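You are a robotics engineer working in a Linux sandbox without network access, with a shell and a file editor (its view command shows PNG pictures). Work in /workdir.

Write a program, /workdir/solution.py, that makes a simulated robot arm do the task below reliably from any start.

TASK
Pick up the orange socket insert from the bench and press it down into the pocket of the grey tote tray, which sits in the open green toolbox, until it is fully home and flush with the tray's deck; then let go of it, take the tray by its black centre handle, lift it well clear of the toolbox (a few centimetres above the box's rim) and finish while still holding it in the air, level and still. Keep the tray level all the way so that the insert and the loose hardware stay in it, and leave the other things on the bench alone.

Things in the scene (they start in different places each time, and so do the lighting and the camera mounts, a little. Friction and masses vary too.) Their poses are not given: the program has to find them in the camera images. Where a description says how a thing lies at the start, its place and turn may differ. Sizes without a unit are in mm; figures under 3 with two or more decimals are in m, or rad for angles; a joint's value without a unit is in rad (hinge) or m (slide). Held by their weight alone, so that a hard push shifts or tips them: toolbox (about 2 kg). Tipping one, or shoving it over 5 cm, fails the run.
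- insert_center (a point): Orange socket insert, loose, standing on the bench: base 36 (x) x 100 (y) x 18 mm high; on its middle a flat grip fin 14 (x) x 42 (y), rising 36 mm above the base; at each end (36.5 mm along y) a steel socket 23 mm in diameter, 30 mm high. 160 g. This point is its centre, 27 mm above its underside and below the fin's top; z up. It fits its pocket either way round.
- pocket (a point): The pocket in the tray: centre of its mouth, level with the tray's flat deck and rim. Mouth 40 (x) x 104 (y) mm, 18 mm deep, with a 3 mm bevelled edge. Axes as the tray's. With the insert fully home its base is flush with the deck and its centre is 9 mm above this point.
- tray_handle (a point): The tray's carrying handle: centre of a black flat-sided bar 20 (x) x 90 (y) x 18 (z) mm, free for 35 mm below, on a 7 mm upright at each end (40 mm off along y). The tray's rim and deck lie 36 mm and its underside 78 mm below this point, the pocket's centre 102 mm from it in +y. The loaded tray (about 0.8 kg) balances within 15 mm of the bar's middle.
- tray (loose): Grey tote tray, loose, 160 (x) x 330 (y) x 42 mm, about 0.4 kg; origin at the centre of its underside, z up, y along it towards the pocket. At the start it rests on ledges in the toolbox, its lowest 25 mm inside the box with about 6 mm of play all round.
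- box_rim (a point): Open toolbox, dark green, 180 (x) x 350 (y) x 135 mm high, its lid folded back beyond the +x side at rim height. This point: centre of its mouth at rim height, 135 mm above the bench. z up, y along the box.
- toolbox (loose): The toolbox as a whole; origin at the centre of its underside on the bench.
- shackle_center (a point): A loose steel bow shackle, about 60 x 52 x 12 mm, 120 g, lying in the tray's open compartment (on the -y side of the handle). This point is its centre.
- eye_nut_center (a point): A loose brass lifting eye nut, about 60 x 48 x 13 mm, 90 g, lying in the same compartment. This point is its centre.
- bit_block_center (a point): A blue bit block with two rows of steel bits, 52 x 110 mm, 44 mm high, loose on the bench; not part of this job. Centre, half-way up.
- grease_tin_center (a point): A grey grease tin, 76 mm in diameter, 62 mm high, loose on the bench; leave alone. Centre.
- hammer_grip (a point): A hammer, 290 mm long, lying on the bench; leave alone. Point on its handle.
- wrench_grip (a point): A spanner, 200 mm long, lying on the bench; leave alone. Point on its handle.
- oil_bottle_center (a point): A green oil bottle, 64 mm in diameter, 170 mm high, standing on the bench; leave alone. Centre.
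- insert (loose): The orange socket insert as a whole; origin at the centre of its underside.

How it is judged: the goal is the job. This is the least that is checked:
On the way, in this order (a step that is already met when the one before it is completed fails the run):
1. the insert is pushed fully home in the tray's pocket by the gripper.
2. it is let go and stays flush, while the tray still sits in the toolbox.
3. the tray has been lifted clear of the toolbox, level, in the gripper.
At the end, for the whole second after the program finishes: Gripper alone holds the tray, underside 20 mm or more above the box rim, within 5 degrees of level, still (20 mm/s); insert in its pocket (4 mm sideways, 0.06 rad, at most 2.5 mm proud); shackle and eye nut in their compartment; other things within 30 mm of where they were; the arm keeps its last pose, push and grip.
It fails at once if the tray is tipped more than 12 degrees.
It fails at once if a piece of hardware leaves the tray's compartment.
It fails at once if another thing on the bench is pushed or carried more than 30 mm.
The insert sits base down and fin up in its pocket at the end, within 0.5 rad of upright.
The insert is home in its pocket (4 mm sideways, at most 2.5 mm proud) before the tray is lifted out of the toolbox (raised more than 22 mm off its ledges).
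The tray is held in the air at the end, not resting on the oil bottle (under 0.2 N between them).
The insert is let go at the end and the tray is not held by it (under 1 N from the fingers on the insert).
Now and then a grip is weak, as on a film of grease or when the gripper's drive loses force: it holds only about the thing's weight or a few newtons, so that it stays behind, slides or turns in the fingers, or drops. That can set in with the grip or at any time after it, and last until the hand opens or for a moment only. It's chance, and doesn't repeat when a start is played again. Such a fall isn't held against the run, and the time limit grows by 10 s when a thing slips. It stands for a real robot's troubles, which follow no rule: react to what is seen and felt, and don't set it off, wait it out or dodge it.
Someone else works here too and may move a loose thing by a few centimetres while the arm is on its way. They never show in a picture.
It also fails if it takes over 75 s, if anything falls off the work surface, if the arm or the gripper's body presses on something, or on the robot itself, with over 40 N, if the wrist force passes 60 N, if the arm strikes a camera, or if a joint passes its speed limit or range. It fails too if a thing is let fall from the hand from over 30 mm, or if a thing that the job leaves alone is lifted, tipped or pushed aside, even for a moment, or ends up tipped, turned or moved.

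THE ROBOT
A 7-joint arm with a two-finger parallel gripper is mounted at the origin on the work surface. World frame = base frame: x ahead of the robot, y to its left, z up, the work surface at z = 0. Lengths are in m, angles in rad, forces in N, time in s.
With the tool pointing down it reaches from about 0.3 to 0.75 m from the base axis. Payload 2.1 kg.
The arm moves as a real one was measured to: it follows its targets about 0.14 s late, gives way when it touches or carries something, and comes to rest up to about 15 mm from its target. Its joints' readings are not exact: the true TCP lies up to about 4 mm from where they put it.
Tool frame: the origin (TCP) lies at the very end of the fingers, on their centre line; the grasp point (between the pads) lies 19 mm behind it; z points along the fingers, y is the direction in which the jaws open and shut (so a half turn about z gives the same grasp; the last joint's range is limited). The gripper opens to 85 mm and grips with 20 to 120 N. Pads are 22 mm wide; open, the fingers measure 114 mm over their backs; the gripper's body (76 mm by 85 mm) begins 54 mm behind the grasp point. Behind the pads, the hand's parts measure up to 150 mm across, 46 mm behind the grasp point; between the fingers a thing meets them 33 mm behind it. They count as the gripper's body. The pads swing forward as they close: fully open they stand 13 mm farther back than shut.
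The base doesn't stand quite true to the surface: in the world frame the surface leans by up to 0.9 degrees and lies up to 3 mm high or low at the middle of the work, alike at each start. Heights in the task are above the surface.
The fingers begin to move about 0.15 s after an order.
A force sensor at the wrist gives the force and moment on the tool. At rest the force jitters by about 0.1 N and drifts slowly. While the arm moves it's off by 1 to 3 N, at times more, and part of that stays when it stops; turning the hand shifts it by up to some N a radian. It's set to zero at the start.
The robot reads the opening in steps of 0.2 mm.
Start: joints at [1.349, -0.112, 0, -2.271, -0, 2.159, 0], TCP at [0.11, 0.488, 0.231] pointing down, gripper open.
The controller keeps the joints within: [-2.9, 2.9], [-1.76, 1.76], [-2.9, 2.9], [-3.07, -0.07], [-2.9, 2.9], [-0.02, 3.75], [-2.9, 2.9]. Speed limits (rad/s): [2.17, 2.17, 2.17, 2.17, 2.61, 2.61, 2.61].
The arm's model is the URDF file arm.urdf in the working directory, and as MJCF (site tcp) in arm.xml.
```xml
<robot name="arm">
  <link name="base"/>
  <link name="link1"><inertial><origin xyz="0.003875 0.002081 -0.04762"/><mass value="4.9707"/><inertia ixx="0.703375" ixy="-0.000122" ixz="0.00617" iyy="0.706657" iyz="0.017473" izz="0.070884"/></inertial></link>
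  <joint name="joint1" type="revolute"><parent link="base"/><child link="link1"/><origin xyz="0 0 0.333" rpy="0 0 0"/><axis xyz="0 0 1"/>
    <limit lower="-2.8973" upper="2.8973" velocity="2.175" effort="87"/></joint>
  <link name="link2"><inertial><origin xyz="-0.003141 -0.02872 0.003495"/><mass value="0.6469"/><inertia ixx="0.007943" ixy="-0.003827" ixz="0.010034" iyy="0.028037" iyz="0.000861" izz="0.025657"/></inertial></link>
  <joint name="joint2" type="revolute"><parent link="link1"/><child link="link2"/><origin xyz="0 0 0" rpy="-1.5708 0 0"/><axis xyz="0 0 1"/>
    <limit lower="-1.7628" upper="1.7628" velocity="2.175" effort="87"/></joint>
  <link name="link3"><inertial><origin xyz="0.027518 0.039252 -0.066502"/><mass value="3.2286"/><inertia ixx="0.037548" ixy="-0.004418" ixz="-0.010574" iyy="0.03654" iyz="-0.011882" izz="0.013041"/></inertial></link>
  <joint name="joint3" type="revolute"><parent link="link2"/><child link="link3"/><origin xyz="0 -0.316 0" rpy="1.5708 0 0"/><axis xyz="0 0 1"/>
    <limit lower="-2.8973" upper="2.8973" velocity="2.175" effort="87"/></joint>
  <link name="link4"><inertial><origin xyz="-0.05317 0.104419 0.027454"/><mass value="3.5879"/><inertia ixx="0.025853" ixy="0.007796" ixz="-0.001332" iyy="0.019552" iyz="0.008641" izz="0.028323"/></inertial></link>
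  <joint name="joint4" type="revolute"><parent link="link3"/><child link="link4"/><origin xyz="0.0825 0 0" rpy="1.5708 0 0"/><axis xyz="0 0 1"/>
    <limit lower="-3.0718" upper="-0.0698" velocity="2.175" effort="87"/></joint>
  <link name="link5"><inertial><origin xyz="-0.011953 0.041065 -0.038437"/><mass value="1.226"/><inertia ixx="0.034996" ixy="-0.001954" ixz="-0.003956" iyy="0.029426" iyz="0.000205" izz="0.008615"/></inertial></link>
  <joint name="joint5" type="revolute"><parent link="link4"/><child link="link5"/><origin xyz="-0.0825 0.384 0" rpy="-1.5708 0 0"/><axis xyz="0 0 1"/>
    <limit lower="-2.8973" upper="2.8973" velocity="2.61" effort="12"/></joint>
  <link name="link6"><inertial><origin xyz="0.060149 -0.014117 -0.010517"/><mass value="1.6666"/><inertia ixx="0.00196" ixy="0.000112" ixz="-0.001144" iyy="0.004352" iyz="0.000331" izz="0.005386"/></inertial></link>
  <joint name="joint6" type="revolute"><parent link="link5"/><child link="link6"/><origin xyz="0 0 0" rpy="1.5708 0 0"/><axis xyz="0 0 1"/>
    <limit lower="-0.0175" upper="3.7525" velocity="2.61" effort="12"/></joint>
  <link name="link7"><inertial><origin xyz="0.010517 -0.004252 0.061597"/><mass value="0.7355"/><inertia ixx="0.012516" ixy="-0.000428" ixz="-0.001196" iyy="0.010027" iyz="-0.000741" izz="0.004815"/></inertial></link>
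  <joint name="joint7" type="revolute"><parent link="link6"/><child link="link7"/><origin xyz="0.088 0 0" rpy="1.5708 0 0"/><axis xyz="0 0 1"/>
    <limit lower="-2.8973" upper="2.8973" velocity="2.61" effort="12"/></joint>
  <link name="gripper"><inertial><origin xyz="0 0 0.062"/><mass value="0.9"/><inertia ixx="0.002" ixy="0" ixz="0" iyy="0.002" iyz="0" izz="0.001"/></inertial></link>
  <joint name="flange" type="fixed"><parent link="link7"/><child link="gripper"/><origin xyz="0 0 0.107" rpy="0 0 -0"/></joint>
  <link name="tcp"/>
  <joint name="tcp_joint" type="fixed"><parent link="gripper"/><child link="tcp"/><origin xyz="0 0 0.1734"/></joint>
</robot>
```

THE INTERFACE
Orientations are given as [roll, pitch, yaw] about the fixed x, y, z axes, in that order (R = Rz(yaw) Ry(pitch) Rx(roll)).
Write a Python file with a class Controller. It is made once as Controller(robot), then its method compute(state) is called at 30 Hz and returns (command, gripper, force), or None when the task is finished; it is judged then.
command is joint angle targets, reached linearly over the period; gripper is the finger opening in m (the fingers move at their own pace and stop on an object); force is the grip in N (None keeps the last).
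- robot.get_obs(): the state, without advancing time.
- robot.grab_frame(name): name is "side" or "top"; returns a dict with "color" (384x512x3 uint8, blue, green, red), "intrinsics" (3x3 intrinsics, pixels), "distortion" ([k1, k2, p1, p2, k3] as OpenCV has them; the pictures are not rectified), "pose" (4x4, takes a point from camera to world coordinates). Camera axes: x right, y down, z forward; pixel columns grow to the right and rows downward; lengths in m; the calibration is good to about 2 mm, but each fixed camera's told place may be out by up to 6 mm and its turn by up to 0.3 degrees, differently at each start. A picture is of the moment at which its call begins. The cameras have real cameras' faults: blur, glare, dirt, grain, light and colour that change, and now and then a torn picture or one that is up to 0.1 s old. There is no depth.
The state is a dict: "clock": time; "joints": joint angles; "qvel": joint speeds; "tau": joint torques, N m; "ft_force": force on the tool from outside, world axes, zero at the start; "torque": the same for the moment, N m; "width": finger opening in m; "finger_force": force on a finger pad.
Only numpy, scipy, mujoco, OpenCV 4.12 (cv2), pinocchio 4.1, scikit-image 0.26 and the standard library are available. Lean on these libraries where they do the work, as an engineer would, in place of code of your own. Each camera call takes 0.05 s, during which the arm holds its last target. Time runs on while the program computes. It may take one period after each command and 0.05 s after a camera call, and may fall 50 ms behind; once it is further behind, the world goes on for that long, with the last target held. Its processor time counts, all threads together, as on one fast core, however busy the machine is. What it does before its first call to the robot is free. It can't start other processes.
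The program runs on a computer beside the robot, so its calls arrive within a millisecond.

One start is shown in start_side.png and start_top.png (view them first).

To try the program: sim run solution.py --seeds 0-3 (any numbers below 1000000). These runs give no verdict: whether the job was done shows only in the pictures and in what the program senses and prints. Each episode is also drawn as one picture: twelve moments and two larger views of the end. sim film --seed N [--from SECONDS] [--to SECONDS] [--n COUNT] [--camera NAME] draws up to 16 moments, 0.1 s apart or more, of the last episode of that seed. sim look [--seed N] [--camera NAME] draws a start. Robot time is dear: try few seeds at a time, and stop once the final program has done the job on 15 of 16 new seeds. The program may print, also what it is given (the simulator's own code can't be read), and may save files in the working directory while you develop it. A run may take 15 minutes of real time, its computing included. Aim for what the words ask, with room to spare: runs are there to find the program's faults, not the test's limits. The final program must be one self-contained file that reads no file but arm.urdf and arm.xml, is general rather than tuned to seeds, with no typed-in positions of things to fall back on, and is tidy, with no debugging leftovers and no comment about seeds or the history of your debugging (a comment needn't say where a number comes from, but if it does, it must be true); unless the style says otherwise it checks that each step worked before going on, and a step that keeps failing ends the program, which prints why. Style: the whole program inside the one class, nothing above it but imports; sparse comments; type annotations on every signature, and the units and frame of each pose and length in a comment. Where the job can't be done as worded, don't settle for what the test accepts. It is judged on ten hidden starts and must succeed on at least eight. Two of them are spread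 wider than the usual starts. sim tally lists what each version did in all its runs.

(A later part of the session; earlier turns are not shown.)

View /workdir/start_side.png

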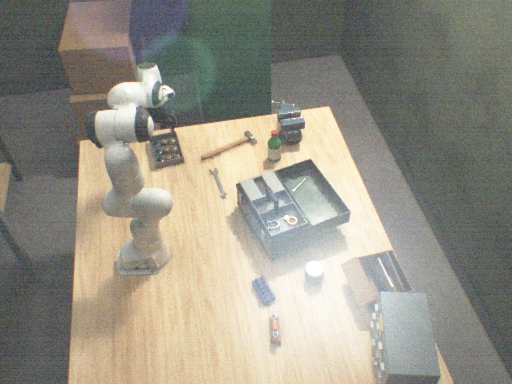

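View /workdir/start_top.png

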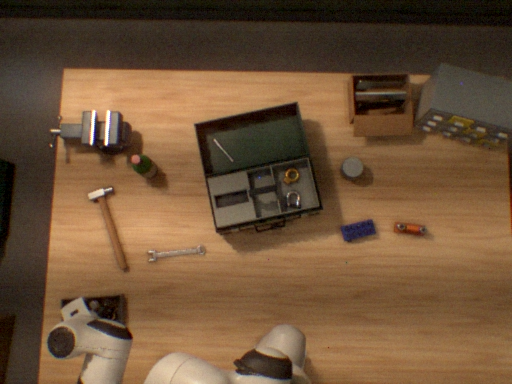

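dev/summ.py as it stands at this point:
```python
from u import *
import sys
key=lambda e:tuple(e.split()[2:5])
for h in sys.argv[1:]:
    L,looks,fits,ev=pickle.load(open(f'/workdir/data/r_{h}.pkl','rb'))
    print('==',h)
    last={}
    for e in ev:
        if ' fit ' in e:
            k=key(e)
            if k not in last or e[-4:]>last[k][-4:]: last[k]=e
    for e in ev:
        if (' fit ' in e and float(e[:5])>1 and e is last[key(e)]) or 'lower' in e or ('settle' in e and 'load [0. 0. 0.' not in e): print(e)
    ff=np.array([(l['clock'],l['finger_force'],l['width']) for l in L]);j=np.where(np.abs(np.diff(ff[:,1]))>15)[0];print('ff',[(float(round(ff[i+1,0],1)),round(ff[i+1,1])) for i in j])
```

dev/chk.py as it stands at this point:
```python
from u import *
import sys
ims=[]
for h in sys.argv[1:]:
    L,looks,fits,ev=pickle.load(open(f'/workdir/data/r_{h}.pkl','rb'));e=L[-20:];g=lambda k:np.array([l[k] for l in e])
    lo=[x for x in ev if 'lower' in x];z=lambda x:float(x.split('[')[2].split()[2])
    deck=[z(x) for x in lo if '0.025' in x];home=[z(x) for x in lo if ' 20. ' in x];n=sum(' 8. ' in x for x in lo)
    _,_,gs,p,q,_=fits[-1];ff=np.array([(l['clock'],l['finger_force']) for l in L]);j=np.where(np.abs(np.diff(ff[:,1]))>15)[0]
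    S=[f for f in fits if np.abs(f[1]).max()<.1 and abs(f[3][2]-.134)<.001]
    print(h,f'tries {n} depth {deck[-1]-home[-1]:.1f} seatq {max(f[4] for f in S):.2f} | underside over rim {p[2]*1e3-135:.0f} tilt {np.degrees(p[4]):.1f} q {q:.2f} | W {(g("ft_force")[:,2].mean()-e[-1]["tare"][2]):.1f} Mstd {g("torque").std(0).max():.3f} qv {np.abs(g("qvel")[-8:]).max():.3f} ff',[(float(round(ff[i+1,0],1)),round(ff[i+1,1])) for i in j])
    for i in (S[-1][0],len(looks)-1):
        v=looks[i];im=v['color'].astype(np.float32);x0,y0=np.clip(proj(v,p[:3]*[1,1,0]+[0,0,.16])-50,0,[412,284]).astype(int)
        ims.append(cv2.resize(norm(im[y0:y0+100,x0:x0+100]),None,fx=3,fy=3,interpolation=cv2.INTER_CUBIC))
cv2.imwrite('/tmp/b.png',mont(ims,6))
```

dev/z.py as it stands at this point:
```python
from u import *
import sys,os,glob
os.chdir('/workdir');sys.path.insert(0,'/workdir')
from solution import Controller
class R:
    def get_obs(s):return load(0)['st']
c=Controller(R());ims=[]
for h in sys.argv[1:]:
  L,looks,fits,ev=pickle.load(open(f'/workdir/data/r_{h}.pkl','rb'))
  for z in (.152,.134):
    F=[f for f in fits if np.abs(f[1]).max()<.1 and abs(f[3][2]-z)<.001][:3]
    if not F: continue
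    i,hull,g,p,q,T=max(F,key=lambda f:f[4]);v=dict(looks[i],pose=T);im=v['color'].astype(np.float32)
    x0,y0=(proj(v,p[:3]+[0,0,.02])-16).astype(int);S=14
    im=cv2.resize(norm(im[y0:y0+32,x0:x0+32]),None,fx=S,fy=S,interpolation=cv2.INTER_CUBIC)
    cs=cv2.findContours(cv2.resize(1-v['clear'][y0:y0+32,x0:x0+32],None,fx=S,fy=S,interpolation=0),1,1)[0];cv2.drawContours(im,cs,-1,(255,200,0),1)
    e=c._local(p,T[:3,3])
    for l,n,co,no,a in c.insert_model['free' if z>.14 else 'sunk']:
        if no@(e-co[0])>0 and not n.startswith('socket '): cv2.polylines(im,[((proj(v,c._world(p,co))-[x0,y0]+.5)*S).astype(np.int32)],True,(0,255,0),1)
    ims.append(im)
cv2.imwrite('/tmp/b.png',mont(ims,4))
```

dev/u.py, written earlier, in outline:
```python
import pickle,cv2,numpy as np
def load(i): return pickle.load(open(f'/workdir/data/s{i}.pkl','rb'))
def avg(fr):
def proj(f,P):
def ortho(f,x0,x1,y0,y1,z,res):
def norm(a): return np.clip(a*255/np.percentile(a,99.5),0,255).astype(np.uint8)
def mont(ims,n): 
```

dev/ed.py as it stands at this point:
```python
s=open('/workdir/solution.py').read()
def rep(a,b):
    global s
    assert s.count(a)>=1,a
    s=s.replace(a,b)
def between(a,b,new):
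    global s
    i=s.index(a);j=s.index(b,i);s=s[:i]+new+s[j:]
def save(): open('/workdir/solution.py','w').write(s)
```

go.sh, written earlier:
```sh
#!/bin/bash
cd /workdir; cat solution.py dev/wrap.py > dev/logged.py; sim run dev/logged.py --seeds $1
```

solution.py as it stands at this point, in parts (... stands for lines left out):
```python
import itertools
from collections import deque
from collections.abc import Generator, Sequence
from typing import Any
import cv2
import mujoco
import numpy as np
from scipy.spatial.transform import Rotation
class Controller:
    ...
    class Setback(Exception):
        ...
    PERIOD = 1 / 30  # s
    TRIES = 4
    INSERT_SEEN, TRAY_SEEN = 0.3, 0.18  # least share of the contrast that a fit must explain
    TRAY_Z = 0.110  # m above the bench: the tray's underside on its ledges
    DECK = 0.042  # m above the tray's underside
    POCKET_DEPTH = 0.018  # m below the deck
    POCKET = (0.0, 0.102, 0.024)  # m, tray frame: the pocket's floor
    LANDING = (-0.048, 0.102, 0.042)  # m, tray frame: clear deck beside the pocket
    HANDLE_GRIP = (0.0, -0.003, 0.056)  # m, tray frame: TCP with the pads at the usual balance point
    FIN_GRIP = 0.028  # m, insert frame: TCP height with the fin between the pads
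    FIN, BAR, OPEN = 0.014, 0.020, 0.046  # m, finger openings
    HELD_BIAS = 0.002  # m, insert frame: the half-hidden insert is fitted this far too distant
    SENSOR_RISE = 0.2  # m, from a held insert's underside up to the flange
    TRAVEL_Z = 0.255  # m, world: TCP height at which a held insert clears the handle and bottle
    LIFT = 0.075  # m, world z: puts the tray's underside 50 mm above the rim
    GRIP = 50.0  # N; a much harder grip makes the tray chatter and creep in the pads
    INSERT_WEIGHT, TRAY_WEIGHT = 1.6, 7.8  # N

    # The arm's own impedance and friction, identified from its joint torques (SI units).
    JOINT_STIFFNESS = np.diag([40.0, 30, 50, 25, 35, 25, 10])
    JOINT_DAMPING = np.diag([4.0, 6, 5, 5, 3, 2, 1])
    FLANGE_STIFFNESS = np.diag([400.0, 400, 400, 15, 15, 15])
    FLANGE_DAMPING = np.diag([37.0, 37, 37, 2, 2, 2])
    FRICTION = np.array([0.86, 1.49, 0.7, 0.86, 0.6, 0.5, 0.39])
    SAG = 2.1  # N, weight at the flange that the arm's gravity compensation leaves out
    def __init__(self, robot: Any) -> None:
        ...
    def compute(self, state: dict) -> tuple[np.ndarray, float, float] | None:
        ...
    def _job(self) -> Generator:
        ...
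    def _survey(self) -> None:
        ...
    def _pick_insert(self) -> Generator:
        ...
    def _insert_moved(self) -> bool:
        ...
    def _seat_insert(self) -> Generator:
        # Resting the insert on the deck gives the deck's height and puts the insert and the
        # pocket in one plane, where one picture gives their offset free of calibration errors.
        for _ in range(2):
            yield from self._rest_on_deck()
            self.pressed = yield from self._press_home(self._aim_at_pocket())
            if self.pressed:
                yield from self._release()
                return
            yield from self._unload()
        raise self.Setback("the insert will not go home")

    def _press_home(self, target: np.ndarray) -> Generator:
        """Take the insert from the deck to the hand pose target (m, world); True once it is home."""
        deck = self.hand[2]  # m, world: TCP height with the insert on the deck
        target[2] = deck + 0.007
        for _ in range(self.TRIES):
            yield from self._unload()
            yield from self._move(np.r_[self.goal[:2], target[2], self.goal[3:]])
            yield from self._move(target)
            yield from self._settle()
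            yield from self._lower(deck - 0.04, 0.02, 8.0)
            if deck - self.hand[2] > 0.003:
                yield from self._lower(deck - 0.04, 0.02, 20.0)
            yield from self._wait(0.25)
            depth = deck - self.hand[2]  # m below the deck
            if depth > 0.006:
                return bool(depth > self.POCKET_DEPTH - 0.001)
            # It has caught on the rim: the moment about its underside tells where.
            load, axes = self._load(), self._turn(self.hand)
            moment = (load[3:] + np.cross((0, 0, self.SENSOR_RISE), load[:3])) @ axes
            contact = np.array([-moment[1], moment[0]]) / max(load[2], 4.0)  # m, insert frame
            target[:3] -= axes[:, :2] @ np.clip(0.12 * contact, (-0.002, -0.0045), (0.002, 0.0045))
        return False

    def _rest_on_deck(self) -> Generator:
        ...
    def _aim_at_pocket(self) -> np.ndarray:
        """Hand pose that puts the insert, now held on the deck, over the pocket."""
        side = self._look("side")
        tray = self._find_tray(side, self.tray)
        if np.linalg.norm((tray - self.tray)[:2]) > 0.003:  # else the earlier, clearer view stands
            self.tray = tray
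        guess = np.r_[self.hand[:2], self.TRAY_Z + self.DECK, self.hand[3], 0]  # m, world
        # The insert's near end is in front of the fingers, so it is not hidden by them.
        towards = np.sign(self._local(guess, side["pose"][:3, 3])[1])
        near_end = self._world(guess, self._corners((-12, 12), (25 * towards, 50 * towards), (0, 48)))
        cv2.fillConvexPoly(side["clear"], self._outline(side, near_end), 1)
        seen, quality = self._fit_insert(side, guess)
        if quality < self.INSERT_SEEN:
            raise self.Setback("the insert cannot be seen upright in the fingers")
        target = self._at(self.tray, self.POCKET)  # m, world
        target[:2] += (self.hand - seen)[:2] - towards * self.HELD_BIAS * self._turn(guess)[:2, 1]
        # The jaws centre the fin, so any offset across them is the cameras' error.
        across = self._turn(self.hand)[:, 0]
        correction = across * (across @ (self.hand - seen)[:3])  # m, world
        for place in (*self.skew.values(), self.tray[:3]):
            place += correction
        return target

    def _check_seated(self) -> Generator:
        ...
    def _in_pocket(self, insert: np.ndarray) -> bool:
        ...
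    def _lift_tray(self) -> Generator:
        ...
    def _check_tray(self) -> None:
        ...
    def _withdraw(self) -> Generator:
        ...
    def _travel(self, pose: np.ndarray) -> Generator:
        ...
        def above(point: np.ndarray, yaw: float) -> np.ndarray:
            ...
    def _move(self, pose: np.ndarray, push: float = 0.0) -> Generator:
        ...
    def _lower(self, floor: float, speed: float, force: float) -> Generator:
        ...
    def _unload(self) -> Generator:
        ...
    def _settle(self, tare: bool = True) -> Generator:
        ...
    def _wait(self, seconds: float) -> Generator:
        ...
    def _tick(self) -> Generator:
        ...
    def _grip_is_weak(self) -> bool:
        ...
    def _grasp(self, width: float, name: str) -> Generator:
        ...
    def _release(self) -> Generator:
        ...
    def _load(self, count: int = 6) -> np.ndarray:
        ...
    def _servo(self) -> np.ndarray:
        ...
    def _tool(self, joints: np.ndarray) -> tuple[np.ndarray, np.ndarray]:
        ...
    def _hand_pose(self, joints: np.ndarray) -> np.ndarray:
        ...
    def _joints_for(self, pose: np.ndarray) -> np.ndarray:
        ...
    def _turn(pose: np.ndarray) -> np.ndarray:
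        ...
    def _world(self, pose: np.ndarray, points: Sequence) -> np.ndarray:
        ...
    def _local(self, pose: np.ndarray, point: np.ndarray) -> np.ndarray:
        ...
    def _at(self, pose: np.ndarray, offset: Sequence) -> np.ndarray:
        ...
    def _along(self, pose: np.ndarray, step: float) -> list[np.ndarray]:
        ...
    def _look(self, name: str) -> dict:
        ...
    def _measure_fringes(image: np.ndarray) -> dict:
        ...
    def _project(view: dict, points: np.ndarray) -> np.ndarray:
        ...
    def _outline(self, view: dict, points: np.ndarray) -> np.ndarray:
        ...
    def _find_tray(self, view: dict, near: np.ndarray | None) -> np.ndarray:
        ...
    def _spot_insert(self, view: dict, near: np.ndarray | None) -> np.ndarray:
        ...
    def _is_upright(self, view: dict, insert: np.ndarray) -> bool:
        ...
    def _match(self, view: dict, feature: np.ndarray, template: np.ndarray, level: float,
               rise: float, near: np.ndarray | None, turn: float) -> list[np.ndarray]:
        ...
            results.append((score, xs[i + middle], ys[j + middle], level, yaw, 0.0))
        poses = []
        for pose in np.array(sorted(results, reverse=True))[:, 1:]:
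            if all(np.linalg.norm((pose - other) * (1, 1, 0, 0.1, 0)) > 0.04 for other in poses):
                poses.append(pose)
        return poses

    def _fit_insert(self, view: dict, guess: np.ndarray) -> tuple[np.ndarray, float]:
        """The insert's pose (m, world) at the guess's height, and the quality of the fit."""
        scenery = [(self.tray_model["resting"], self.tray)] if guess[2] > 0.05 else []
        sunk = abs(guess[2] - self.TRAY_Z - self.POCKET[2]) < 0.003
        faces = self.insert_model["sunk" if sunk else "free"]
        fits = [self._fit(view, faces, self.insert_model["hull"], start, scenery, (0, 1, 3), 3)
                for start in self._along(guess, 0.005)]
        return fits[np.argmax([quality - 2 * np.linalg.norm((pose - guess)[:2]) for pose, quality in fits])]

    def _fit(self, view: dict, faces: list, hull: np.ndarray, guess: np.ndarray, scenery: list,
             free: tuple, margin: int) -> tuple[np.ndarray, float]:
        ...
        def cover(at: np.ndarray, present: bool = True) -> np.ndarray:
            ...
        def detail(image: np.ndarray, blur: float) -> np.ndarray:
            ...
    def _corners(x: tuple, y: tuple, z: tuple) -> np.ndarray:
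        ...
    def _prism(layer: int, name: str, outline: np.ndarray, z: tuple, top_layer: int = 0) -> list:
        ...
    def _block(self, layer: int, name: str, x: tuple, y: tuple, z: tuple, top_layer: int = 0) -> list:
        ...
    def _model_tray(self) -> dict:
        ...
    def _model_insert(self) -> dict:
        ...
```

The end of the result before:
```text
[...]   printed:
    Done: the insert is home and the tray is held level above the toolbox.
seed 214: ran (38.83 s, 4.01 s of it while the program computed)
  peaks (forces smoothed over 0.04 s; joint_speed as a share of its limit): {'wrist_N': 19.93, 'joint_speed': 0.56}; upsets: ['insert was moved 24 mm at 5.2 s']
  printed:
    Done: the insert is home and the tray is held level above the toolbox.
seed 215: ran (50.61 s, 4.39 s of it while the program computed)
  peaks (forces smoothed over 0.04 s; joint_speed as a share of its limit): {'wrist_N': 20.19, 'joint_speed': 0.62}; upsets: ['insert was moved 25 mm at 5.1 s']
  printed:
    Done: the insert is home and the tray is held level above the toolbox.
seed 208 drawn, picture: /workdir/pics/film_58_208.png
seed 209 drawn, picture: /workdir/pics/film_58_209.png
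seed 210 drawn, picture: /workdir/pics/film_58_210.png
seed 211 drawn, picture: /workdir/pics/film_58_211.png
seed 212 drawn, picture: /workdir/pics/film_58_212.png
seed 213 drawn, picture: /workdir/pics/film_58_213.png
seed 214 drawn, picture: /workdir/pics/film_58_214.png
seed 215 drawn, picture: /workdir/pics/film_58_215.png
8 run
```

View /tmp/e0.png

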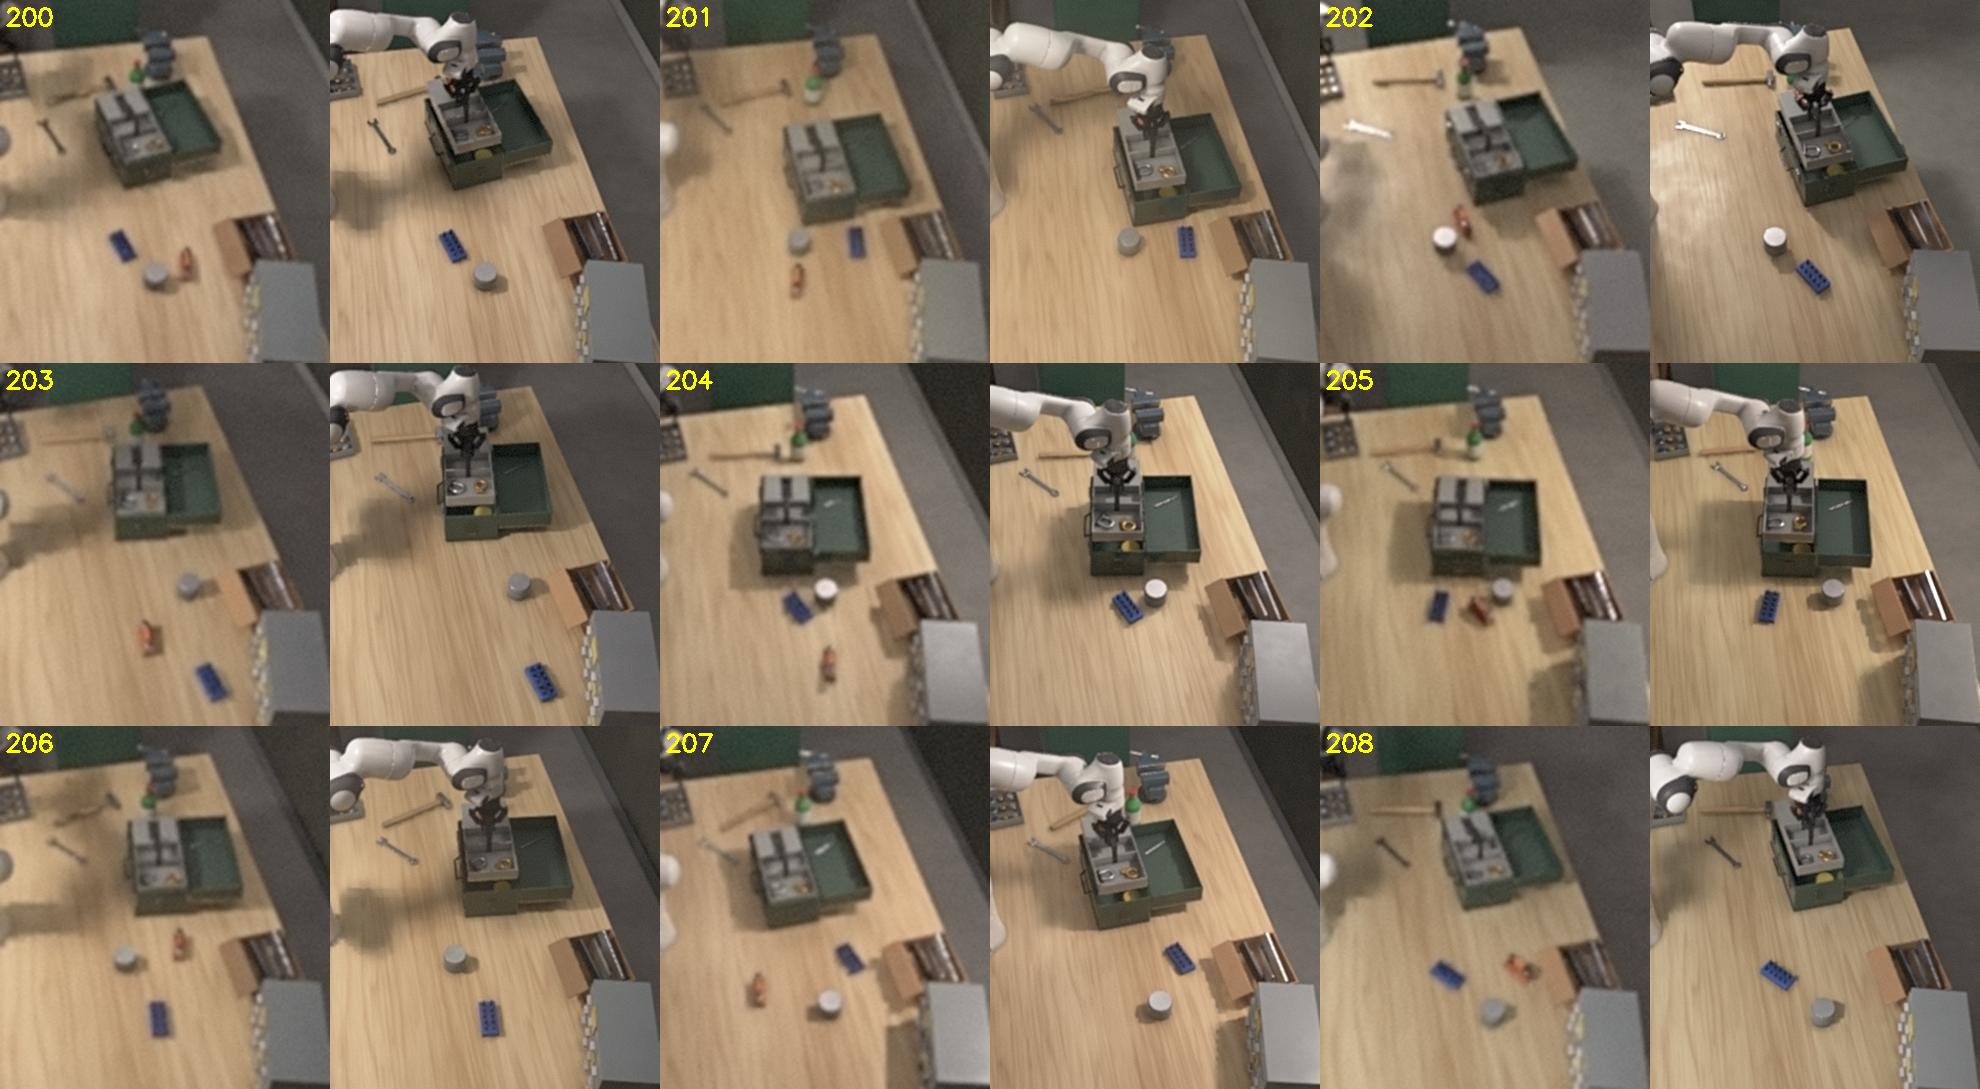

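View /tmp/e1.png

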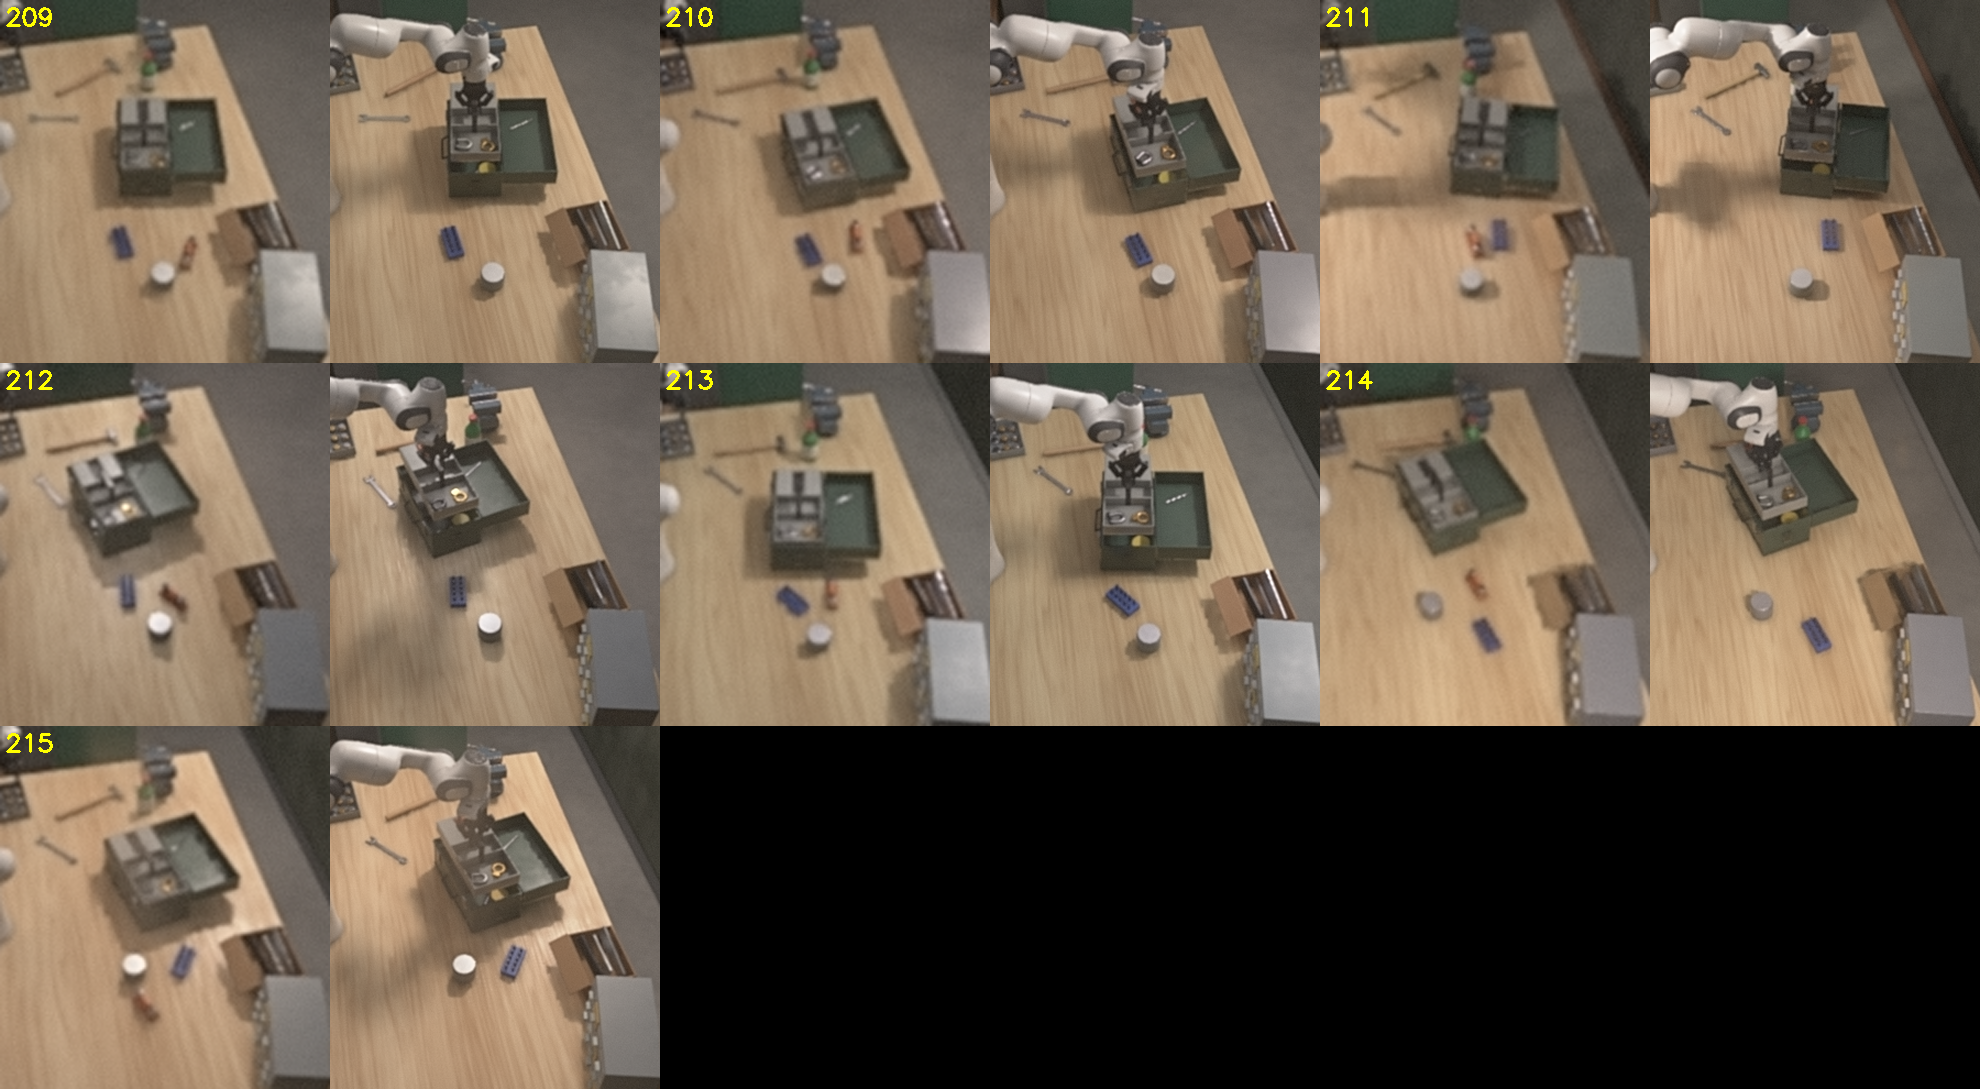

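```bash
cd /workdir; sim film --seed 215 --from 18 --to 40 --n 16; dev/go.sh 212 | tee /tmp/o1; dev/go.sh 215 | tee /tmp/o2; cd dev; for o in /tmp/o1 /tmp/o2; do h=$(grep -o 'log ......' $o | cut -c5-); python summ.py $h | cut -c1-200; python chk.py $h; done; python z.py $h
```

View /tmp/b.png

```text
picture: /workdir/pics/part_2_215.png
seed 212: ran (37.28 s, 3.48 s of it while the program computed)
  peaks (forces smoothed over 0.04 s; joint_speed as a share of its limit): {'wrist_N': 19.59, 'joint_speed': 0.55}
  printed:
    Done: the insert is home and the tray is held level above the toolbox.
    log e4de22
seed 212 drawn, picture: /workdir/pics/film_59_212.png
1 run
seed 215: ran (62.32 s, 5.0 s of it while the program computed)
  peaks (forces smoothed over 0.04 s; joint_speed as a share of its limit): {'wrist_N': 21.86, 'joint_speed': 0.62}; upsets: ['insert was moved 25 mm at 5.1 s']
  printed:
    Trying again at 48.0 s: the hand is not bearing the tray's weight.
    Done: the insert is home and the tray is held level above the toolbox.
    log 851617
seed 215 drawn, picture: /workdir/pics/film_60_215.png
1 run
== e4de22
  6.8 fit 2 side insert [ 592.2 -271.2    0.   528.8    0. ] moved [-5.1  9.   0.   0.1  0. ] q=0.59
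  9.2 lower [0.028 0.04  4.   ] False [ 592.3 -270.4   27.4  543.     0. ] [ 0.49  0.43 -1.08 -0.01 -0.01  0.  ] push 0.0
 12.1 settle [ 592.3 -269.9   39.2  543.3    0. ] err [-0.5  0.2 -0.7  0. ] [-1.33 -3.82 -1.9   0.19  0.07  0.04] load [-0.145  0.31  -2.304  0.002  0.021  0.007] w 0.013298 38.9
 16.2 fit 3 side tray [452.5 132.9 110.  210.2   0. ] moved [-0.2  0.   0.   0.   0. ] q=0.45
 18.8 lower [0.158 0.025 4.   ] True [384.6 222.7 184.9 211.1   0. ] [-1.24 -0.7   4.78 -0.22  0.47 -0.01] push 0.0
 19.0 fit 4 side tray [452.7 132.7 110.  209.6   0. ] moved [0.2 0.4 0.  0.  0. ] q=0.39
 19.0 fit 4 side insert [385.3 228.5 152.  208.5   0. ] moved [-0.5 10.6  0.  -2.6  0. ] q=0.51
 22.9 lower [0.145 0.02  8.   ] True [430.1 228.6 164.6 209.2   0. ] [-2.07 -1.46 11.59 -0.46  0.83  0.06] push -5.8
 23.4 lower [ 0.145  0.02  20.   ] True [429.9 228.5 164.5 209.2   0. ] [-1.92 -1.54 20.46 -0.51  0.85  0.07] push -16.7
 26.0 fit 5 side tray [450. 133. 110. 212.   0.] moved [-0.6  0.1  0.   0.   0. ] q=0.61
 26.0 fit 5 side insert [431.7 229.8 134.  181.1   0. ] moved [  1.1   6.9   0.  -30.8   0. ] q=0.43
 28.0 fit 6 side tray [450.7 133.3 110.  211.4   0. ] moved [-0.4  0.6  0.   0.   0. ] q=0.69
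 31.1 lower [0.166 0.04  4.   ] False [451.3 130.2 166.4 212.1   0. ] [-0.13 -0.34 -0.52 -0.   -0.01 -0.  ] push 0.0
 33.2 settle [450.6 130.  178.  212.1   0. ] err [-0.4 -0.1  0.1 -0. ] [-2.07 -3.75 -7.21  0.2   0.07  0.01] load [-0.018 -0.156 -7.286 -0.024  0.033 -0.005] w 0.019402000000000003 49.0
 33.2 fit 7 side tray [452.2 133.2 120.8 199.3  -6.6] moved [  2.    0.   -1.3 -12.1  -6.6] q=0.31
 35.1 settle [451.2 130.2 240.9 212.1   0. ] err [0.1 0.  0.1 0. ] [-1.98 -3.59 -7.24  0.21  0.04  0.02] load [ 0.073  0.002 -7.314 -0.01  -0.004  0.002] w 0.019402000000000003 49.0
 35.1 fit 8 side tray [452.3 133.4 183.8 195.3  -8.6] moved [  1.6   0.   -1.3 -16.2  -8.6] q=0.28
 35.6 fit 9 side tray [452.4 133.4 183.6 192.3 -12.3] moved [  1.7   0.   -1.5 -19.2 -12.3] q=0.28
ff [(9.8, 51), (24.0, 0), (31.7, 49)]
e4de22 tries 1 depth 20.4 seatq 0.43 | underside over rim 49 tilt -0.7 q 0.28 | W -7.3 Mstd 0.036 qv 0.007 ff [(9.8, 51), (24.0, 0), (31.7, 49)]
== 851617
  6.7 fit 2 side insert [ 435.7 -381.2    0.   448.2    0. ] moved [-1.4  9.2  0.  40.1  0. ] q=0.61
  8.0 fit 3 side insert [ 435.8 -381.1    0.   442.4    0. ] moved [-3.8 10.7  0.  54.2  0. ] q=0.60
 10.3 lower [0.028 0.04  4.   ] False [ 434.3 -375.1   28.6  450.3    0. ] [-0.31 -0.3  -0.38 -0.01 -0.    0.01] push 0.0
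 12.1 settle [ 434.2 -375.    39.5  450.4    0. ] err [-0.4  0.4 -0.5 -0. ] [ 2.04 -4.61 -1.86  0.1   0.07  0.05] load [-0.126  0.196 -2.265  0.013  0.01   0.004] w 0.013080000000000001 49.7
 15.6 fit 4 side tray [553.6  74.8 110.  206.6   0. ] moved [-0.5  1.1  0.   0.   0. ] q=0.60
 18.3 lower [0.158 0.025 4.   ] True [485.8 164.9 183.7 207.4   0. ] [-1.55 -0.06  4.47 -0.18  0.33 -0.03] push 0.0
 18.4 fit 5 side tray [553.9  74.  110.  209.2   0. ] moved [-0.2  1.2  0.   0.   0. ] q=0.48
 18.4 fit 5 side insert [489.9 161.3 152.  271.1   0. ] moved [ 2.8  1.3  0.  64.2  0. ] q=0.50
 21.4 lower [0.144 0.02  8.   ] True [528.7 180.  182.6 206.5   0. ] [-0.96 -1.73  9.24 -0.21  0.34  0.06] push -5.0
 23.5 lower [0.144 0.02  8.   ] True [531.4 177.4 182.6 205.7   0. ] [-0.48 -1.69  8.31 -0.22  0.36  0.06] push -4.2
 25.7 lower [0.144 0.02  8.   ] True [533.  172.2 180.9 205.4   0. ] [-2.61 -3.05 11.17 -0.55  0.74  0.07] push -4.2
 26.3 lower [ 0.144  0.02  20.   ] True [532.4 171.7 180.1 204.9   0. ] [-3.34 -4.38 20.7  -0.78  1.01  0.08] push -17.5
 28.5 lower [0.144 0.02  8.   ] True [536.8 172.3 183.  206.4   0. ] [-0.66  0.19  8.02 -0.12  0.09 -0.02] push -6.7
 30.9 fit 6 side tray [550.9  74.5 110.  207.1   0. ] moved [-0.4  1.5  0.   0.   0. ] q=0.60
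 33.5 lower [0.158 0.025 4.   ] True [483.2 164.4 183.7 207.6   0. ] [-1.06 -0.1   4.23 -0.2   0.28 -0.03] push 0.0
 33.6 fit 7 side tray [551.1  73.3 110.  206.    0. ] moved [-0.5  1.   0.   0.   0. ] q=0.50
 33.6 fit 7 side insert [482.  170.4 152.  209.2   0. ] moved [-0.4  1.   0.   1.8  0. ] q=0.48
 37.2 lower [0.144 0.02  8.   ] True [529.8 170.2 165.4 206.8   0. ] [-1.97 -0.39  9.69 -0.35  0.74 -0.05] push -3.3
 37.9 lower [ 0.144  0.02  20.   ] True [529.7 170.1 165.  206.8   0. ] [-2.63 -0.22 20.32 -0.36  0.92 -0.05] push -18.3
 40.5 fit 8 side tray [550.4  75.5 110.  207.2   0. ] moved [-0.7  1.7  0.   0.   0. ] q=0.60
 40.5 fit 8 side insert [528.5 174.9 134.  198.    0. ] moved [-0.9 -0.4  0.  -9.2  0. ] q=0.48
 42.4 fit 9 side tray [550.3  74.7 110.  210.2   0. ] moved [-0.6  1.3  0.   0.   0. ] q=0.75
 45.0 lower [0.166 0.04  4.   ] False [551.   72.  166.6 209.9   0. ] [ 0.27  0.06  0.32 -0.01  0.    0.  ] push 0.0
 48.0 settle [551.7  72.1 182.8 209.9   0. ] err [ 0.7  0.1  5.  -0. ] [ 0.03 -5.38  5.64 -0.04  0.62  0.05] load [-1.752 -0.084  5.54  -0.134  0.594  0.003] w 0.018748 47.5
 48.0 lower [0.163 0.03  4.   ] True [551.7  72.1 182.8 209.9   0. ] [-1.7  -0.1   5.72 -0.14  0.59  0.  ] push 7.8
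 51.8 fit 10 side tray [550.8  75.6 110.  207.1   0. ] moved [-0.7  1.8  0.   0.   0. ] q=0.62
 51.8 fit 10 side insert [529.1 174.8 134.  193.4   0. ] moved [ -1.7   4.3   0.  -13.7   0. ] q=0.48
 53.7 fit 11 side tray [550.7  74.6 110.  209.1   0. ] moved [-0.6  1.4  0.   0.   0. ] q=0.75
 56.1 lower [0.166 0.04  4.   ] False [551.3  71.9 166.6 208.5   0. ] [ 0.09 -0.31 -0.32  0.01 -0.   -0.  ] push 0.0
 58.1 settle [550.9  71.8 177.7 208.6   0. ] err [-0.5 -0.1 -0.2  0. ] [ 1.43 -5.27 -7.88  0.15  0.07  0.05] load [-0.254 -0.141 -8.161  0.07   0.022 -0.004] w 0.019184 49.2
 58.1 fit 12 side tray [550.3  74.6 120.8 208.   12.1] moved [ 0.1  0.  -1.  -1.1 12.1] q=0.31
 60.1 settle [551.5  71.9 240.8 208.6   0. ] err [ 0.1  0.  -0.1  0. ] [ 1.63 -5.23 -7.91  0.15  0.04  0.05] load [-0.056 -0.106 -8.19   0.075 -0.001 -0.001] w 0.019184 49.2
 60.1 fit 13 side tray [550.4  74.6 184.7 210.4  18.9] moved [-0.4  0.  -0.2  1.3 18.9] q=0.31
 60.7 fit 14 side tray [550.5  74.6 184.8 210.1  17.5] moved [-0.3  0.  -0.1  1.  17.5] q=0.31
ff [(10.9, 50), (38.6, 0), (45.6, 50), (48.4, 2), (56.7, 50)]
851617 tries 5 depth 18.7 seatq 0.48 | underside over rim 50 tilt 1.0 q 0.31 | W -8.2 Mstd 0.033 qv 0.007 ff [(10.9, 50), (38.6, 0), (45.6, 50), (48.4, 2), (56.7, 50)]
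```

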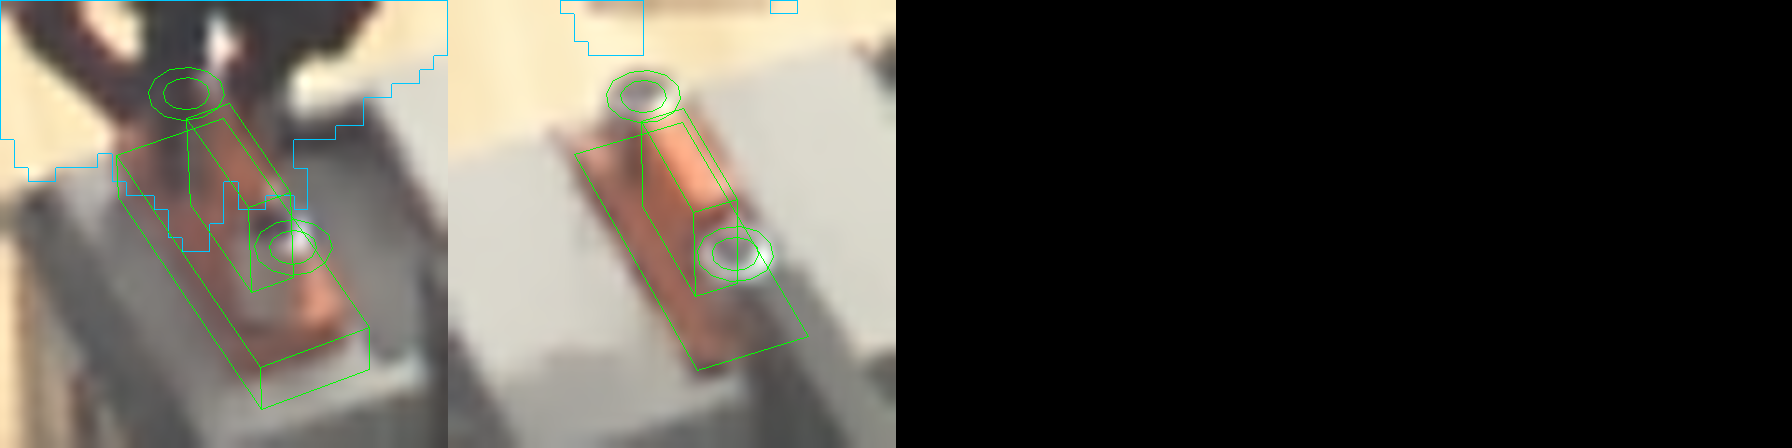

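```bash
cd /workdir/dev; python - <<'E'
from u import *
L,V=pickle.load(open('../data/probe.pkl','rb'));W=lambda a,b:np.mean([np.r_[l['ft_force'],l['torque']] for l in L if a<l['clock']<b],0)
print('fingertips on deck',W(29.8,30.3)-W(28.5,29.2)); print('finger on insert',W(18.4,19.5)-W(14,15.3))
import glob
A=[];B=[]
for f in glob.glob('../data/r_*.pkl'):
    L=pickle.load(open(f,'rb'))[0]
    for l in L:
        w=np.r_[l['ft_force'],l['torque']]-l['tare']
        if w[2]>3 and l['width']<.015: A.append([w[0],w[2]]);B.append(w[4])
print('My vs Fx,Fz',np.linalg.lstsq(np.array(A),np.array(B),rcond=None)[0])
E
cat > held.py <<'E'
from u import *
import sys,os,glob
os.chdir('/workdir');sys.path.insert(0,'/workdir')
from solution import Controller
class R:
    def get_obs(s):return load(0)['st']
c=Controller(R())
for f in sorted(glob.glob('data/r_*.pkl')):
  L,looks,fits,ev=pickle.load(open(f,'rb'))
  S=[x for x in fits if np.abs(x[1]).max()<.1 and abs(x[3][2]-.134)<.001];home=[l for l in L if l['push']<-14]
  if not home: continue
  for i,v in enumerate(looks):
    F=[x for x in fits if x[0]==i and np.abs(x[1]).max()<.1]
    if not F or v['width']>.016: continue
    v=dict(v,pose=F[0][5],color=v['color'].astype(np.float32));c.tray=v['tray'];g=np.r_[v['hand'][:2],.152,v['hand'][3],0];o=[]
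    R_=c._turn(c.tray)[:2,:2];truth=(c._world(c.tray,c.POCKET)-home[-1]['hand'][:3])[:2]@R_
    for free in ((0,1,3),(0,1)):
        r=[c._fit(v,c.insert_model['free'],c.insert_model['hull'],s,[(c.tray_model['resting'],c.tray)],free,3) for s in c._along(g,.005)]
        k=np.argmax([q-2*np.linalg.norm((p-g)[:2]) for p,q in r]);e=lambda p:(((p-g)[:2]@R_-truth)*1e3).round(1)
        o.append(f'{e(r[k][0])} q{r[k][1]:.2f}')
    print(f[7:13],*o,'all:',' '.join(f'{e(p)[1]}:{q:.2f}' for p,q in r),'prior',(-truth*1e3).round(1),sep='  ')
E
OMP_NUM_THREADS=1 python held.py
```

```text
fingertips on deck [-1.3945 -0.2975  4.2498 -0.0685  0.4246  0.0016]
finger on insert [-4.8071  2.3348 16.      0.7094  1.4157  0.0136]
My vs Fx,Fz [-0.2608  0.016 ]
245311  [-0.   1.3] q0.56  [-1.7  0.6] q0.54  all:  -17.3:0.52 0.2:0.51 0.6:0.51 0.6:0.54 0.6:0.54  prior  [ 0.9 -4.5]
2d3edb  [-0.6 -0.6] q0.53  [-1.  -0.6] q0.53  all:  -19.2:0.46 -0.9:0.53 -0.5:0.52 -0.7:0.53 -0.6:0.53  prior  [-7.1 -8.6]
438618  [0.1 0.6] q0.50  [-0.2  0.6] q0.49  all:  -19.4:0.39 0.7:0.48 0.7:0.48 0.6:0.48 0.6:0.49  prior  [ 6.3 -2.4]
53a06f  [-0.4  3.6] q0.51  [-1.2  3.1] q0.50  all:  -14.8:0.44 3.2:0.49 3.1:0.48 3.1:0.50 3.7:0.49  prior  [ 0.5 -1.4]
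63cd7c  [2.1 4.7] q0.63  [1.8 5. ] q0.64  all:  -15.7:0.54 -15.6:0.54 4.2:0.62 4.8:0.62 5.0:0.64  prior  [ 1.3 -2.1]
6b1fc3  [-0.1  1.9] q0.66  [0.3 1.9] q0.66  all:  -5.2:0.60 1.7:0.65 1.8:0.66 1.9:0.66 1.9:0.66  prior  [ 1.2 -3.4]
75f1c5  [0.1 0.1] q0.59  [1.1 0.2] q0.57  all:  -13.2:0.49 -9.6:0.50 -0.1:0.57 0.2:0.57 0.3:0.57  prior  [ 0.1 -3.2]
7bd430  [-1.7  0.2] q0.63  [-2.3 -0.6] q0.60  all:  -24.6:0.52 -0.6:0.60 0.0:0.59 0.3:0.60 2.1:0.59  prior  [ 4.7 -6.4]
7be4e4  [-0.9  1.7] q0.64  [-0.8  2.1] q0.65  all:  -18.9:0.57 -12.7:0.50 -0.2:0.58 1.9:0.63 2.1:0.65  prior  [-2.4 -5.7]
851617  [-1.2 -7.7] q0.49  [-1.   2.3] q0.46  all:  -12.6:0.43 -12.0:0.43 2.4:0.45 2.3:0.45 2.3:0.46  prior  [-3.9 -3.8]
851617  [-1.4  2. ] q0.47  [-2.5  2.7] q0.47  all:  -12.3:0.45 -11.1:0.44 2.4:0.47 2.1:0.47 2.7:0.47  prior  [-1.1 -4.1]
9faf55  [-1.4  1.2] q0.60  [-1.5  0.9] q0.59  all:  -22.4:0.55 -12.9:0.45 -0.2:0.57 0.9:0.59 0.9:0.59  prior  [-3.1 -5.5]
a4cf44  [2.4 4.4] q0.46  [3.1 4.4] q0.46  all:  4.4:0.46 3.9:0.46 4.4:0.44 -16.4:0.46 -17.0:0.46  prior  [ 5. -3.]
bbf382  [0.5 0.6] q0.51  [0.4 0.5] q0.51  all:  0.5:0.51 0.3:0.48 0.0:0.47 -17.3:0.38 -16.2:0.41  prior  [-2.  -6.8]
cda8c1  [-1.1 -0. ] q0.60  [-0.9 -0.3] q0.61  all:  -10.5:0.55 -0.4:0.60 -0.4:0.60 -0.9:0.60 -0.3:0.61  prior  [-2.  -2.9]
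ce686e  [-0.   1.7] q0.60  [-0.3  2.6] q0.61  all:  -16.1:0.42 -1.5:0.45 2.1:0.58 2.0:0.60 2.6:0.61  prior  [ 0.4 -4.7]
dc6b40  [0.3 1.9] q0.53  [0.6 2.2] q0.52  all:  -17.0:0.41 2.2:0.50 2.2:0.50 2.2:0.52 2.2:0.52  prior  [ 5.  -2.4]
e4de22  [-0.4  1.7] q0.51  [-0.5  1.8] q0.51  all:  -16.7:0.42 1.9:0.50 1.7:0.51 1.8:0.51 2.1:0.51  prior  [-2.2 -3.7]
f7c233  [1.9 6.6] q0.56  [1.4 6.7] q0.55  all:  -14.9:0.55 6.8:0.54 6.7:0.54 6.7:0.55 6.7:0.55  prior  [10.7  1. ]
f85e3f  [0.3 2.2] q0.50  [-0.4  2.4] q0.51  all:  2.4:0.51 2.4:0.51 2.6:0.49 2.2:0.48 -17.3:0.47  prior  [ 0.  -2.5]
fc391f  [-1.7 -0.1] q0.59  [-1.2 -0.1] q0.61  all:  -18.8:0.52 -0.6:0.56 -0.2:0.57 -0.1:0.61 -0.1:0.60  prior  [-3.6 -4.5]
```

```bash
cd /workdir/dev; python - <<'E'
from ed import *
rep("SENSOR_RISE = 0.2  # m, from a held insert's underside up to the flange","SENSOR_RISE = 0.31  # m, world z: from a held insert's underside to the point moments are about")
rep('''        seen, quality = self._fit_insert(side, guess)
        if quality < self.INSERT_SEEN:
            raise self.Setback("the insert cannot''','''        # The jaws set its yaw. False fits lie towards the camera, so the search starts further off.
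        seen, quality = self._fit_insert(side, self._at(guess, (0, -0.005 * towards, 0)), (0, 1))
        if quality < self.INSERT_SEEN:
            raise self.Setback("the insert cannot''')
rep("def _fit_insert(self, view: dict, guess: np.ndarray) ->","def _fit_insert(self, view: dict, guess: np.ndarray, free: tuple = (0, 1, 3)) ->")
rep("start, scenery, (0, 1, 3), 3)","start, scenery, free, 3)")
rep('''                return
            yield from self._unload()
        raise''','''                return
            print("The insert did not reach the pocket's floor.")
            yield from self._unload()
        raise''')
save()
s=open('held.py').read()
s=s[:s.index("    for free in")]+'''    t=np.sign(c._local(g,v['pose'][:3,3])[1]);c.goal=g;p,q=c._fit_insert(v,c._at(g,(0,-.005*t,0)),(0,1))
    print(f[7:13],(((p-g)[:2]@R_-truth)*1e3).round(1),round(q,2),end=' | ')
'''
open('held2.py','w').write(s)
E
OMP_NUM_THREADS=1 python held2.py; echo; awk 'length>120' ../solution.py; cd ..; sim run solution.py --seeds 300-307
```

```text
245311 [-1.7  1.6] 0.54 | 2d3edb [-1.  -0.6] 0.53 | 438618 [-0.5  0.8] 0.5 | 53a06f [-1.2  3.1] 0.5 | 63cd7c [1.8 5. ] 0.64 | 6b1fc3 [0.1 1.8] 0.66 | 75f1c5 [1.1 0.3] 0.58 | 7bd430 [-2.3 -0.6] 0.6 | 7be4e4 [-0.8  2.1] 0.65 | 851617 [-1.   2.4] 0.47 | 851617 [-2.5  2.7] 0.47 | 9faf55 [-1.5  1. ] 0.6 | a4cf44 [3.1 4.4] 0.46 | bbf382 [0.4 0.5] 0.51 | cda8c1 [-0.9 -0.4] 0.61 | ce686e [-0.3  2.6] 0.61 | dc6b40 [0.7 2.2] 0.52 | e4de22 [-0.5  1.8] 0.51 | f7c233 [1.4 6.7] 0.55 | f85e3f [-0.3  2.6] 0.52 | fc391f [-1.2 -0.1] 0.61 | 
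seed 300: ran (67.6 s, 5.95 s of it while the program computed)
  peaks (forces smoothed over 0.04 s; joint_speed as a share of its limit): {'wrist_N': 19.96, 'joint_speed': 0.69}; upsets: ['insert was moved 15 mm at 5.2 s']
  printed:
    Trying again at 11.4 s: the fingers have no firm hold of the insert.
    Trying again at 27.4 s: the fingers have no firm hold of the insert.
    Done: the insert is home and the tray is held level above the toolbox.
seed 301: ran (54.15 s, 5.62 s of it while the program computed)
  peaks (forces smoothed over 0.04 s; joint_speed as a share of its limit): {'wrist_N': 20.44, 'joint_speed': 0.52}; upsets: ['insert was moved 23 mm at 5.3 s']
  printed:
    Trying again at 12.4 s: the fingers have no firm hold of the insert.
    Done: the insert is home and the tray is held level above the toolbox.
seed 302: ran (37.35 s, 3.67 s of it while the program computed)
  peaks (forces smoothed over 0.04 s; joint_speed as a share of its limit): {'wrist_N': 18.51, 'joint_speed': 0.61}; upsets: ['insert was moved 35 mm at 5.0 s']
  printed:
    Done: the insert is home and the tray is held level above the toolbox.
seed 303: ran (35.03 s, 2.97 s of it while the program computed)
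  peaks (forces smoothed over 0.04 s; joint_speed as a share of its limit): {'wrist_N': 20.45, 'joint_speed': 0.61}
  printed:
    Done: the insert is home and the tray is held level above the toolbox.
seed 304: ran (35.33 s, 2.46 s of it while the program computed)
  peaks (forces smoothed over 0.04 s; joint_speed as a share of its limit): {'wrist_N': 19.54, 'joint_speed': 0.62}
  printed:
    Done: the insert is home and the tray is held level above the toolbox.
seed 305: ran (39.64 s, 3.26 s of it while the program computed)
  peaks (forces smoothed over 0.04 s; joint_speed as a share of its limit): {'wrist_N': 19.53, 'joint_speed': 0.59}; upsets: ['insert was moved 32 mm at 4.3 s']
  printed:
    Done: the insert is home and the tray is held level above the toolbox.
seed 306: ran (18.69 s, 5.12 s of it while the program computed)
  peaks (forces smoothed over 0.04 s; joint_speed as a share of its limit): {'wrist_N': 1.72, 'joint_speed': 0.57}
  printed:
    Trying again at 0.0 s: the insert is out of sight or has fallen over.
    Trying again at 3.6 s: the insert is out of sight or has fallen over.
    Trying again at 10.1 s: the place is out of reach.
    Giving up: could not seat the insert in 4 tries: the place is out of reach.
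seed 307: ran (37.15 s, 3.05 s of it while the program computed)
  peaks (forces smoothed over 0.04 s; joint_speed as a share of its limit): {'wrist_N': 20.97, 'joint_speed': 0.63}
  printed:
    Done: the insert is home and the tray is held level above the toolbox.
seed 300 drawn, picture: /workdir/pics/film_68_300.png
seed 301 drawn, picture: /workdir/pics/film_68_301.png
seed 302 drawn, picture: /workdir/pics/film_68_302.png
seed 303 drawn, picture: /workdir/pics/film_68_303.png
seed 304 drawn, picture: /workdir/pics/film_68_304.png
seed 305 drawn, picture: /workdir/pics/film_68_305.png
seed 306 drawn, picture: /workdir/pics/film_68_306.png
seed 307 drawn, picture: /workdir/pics/film_68_307.png
8 run
```

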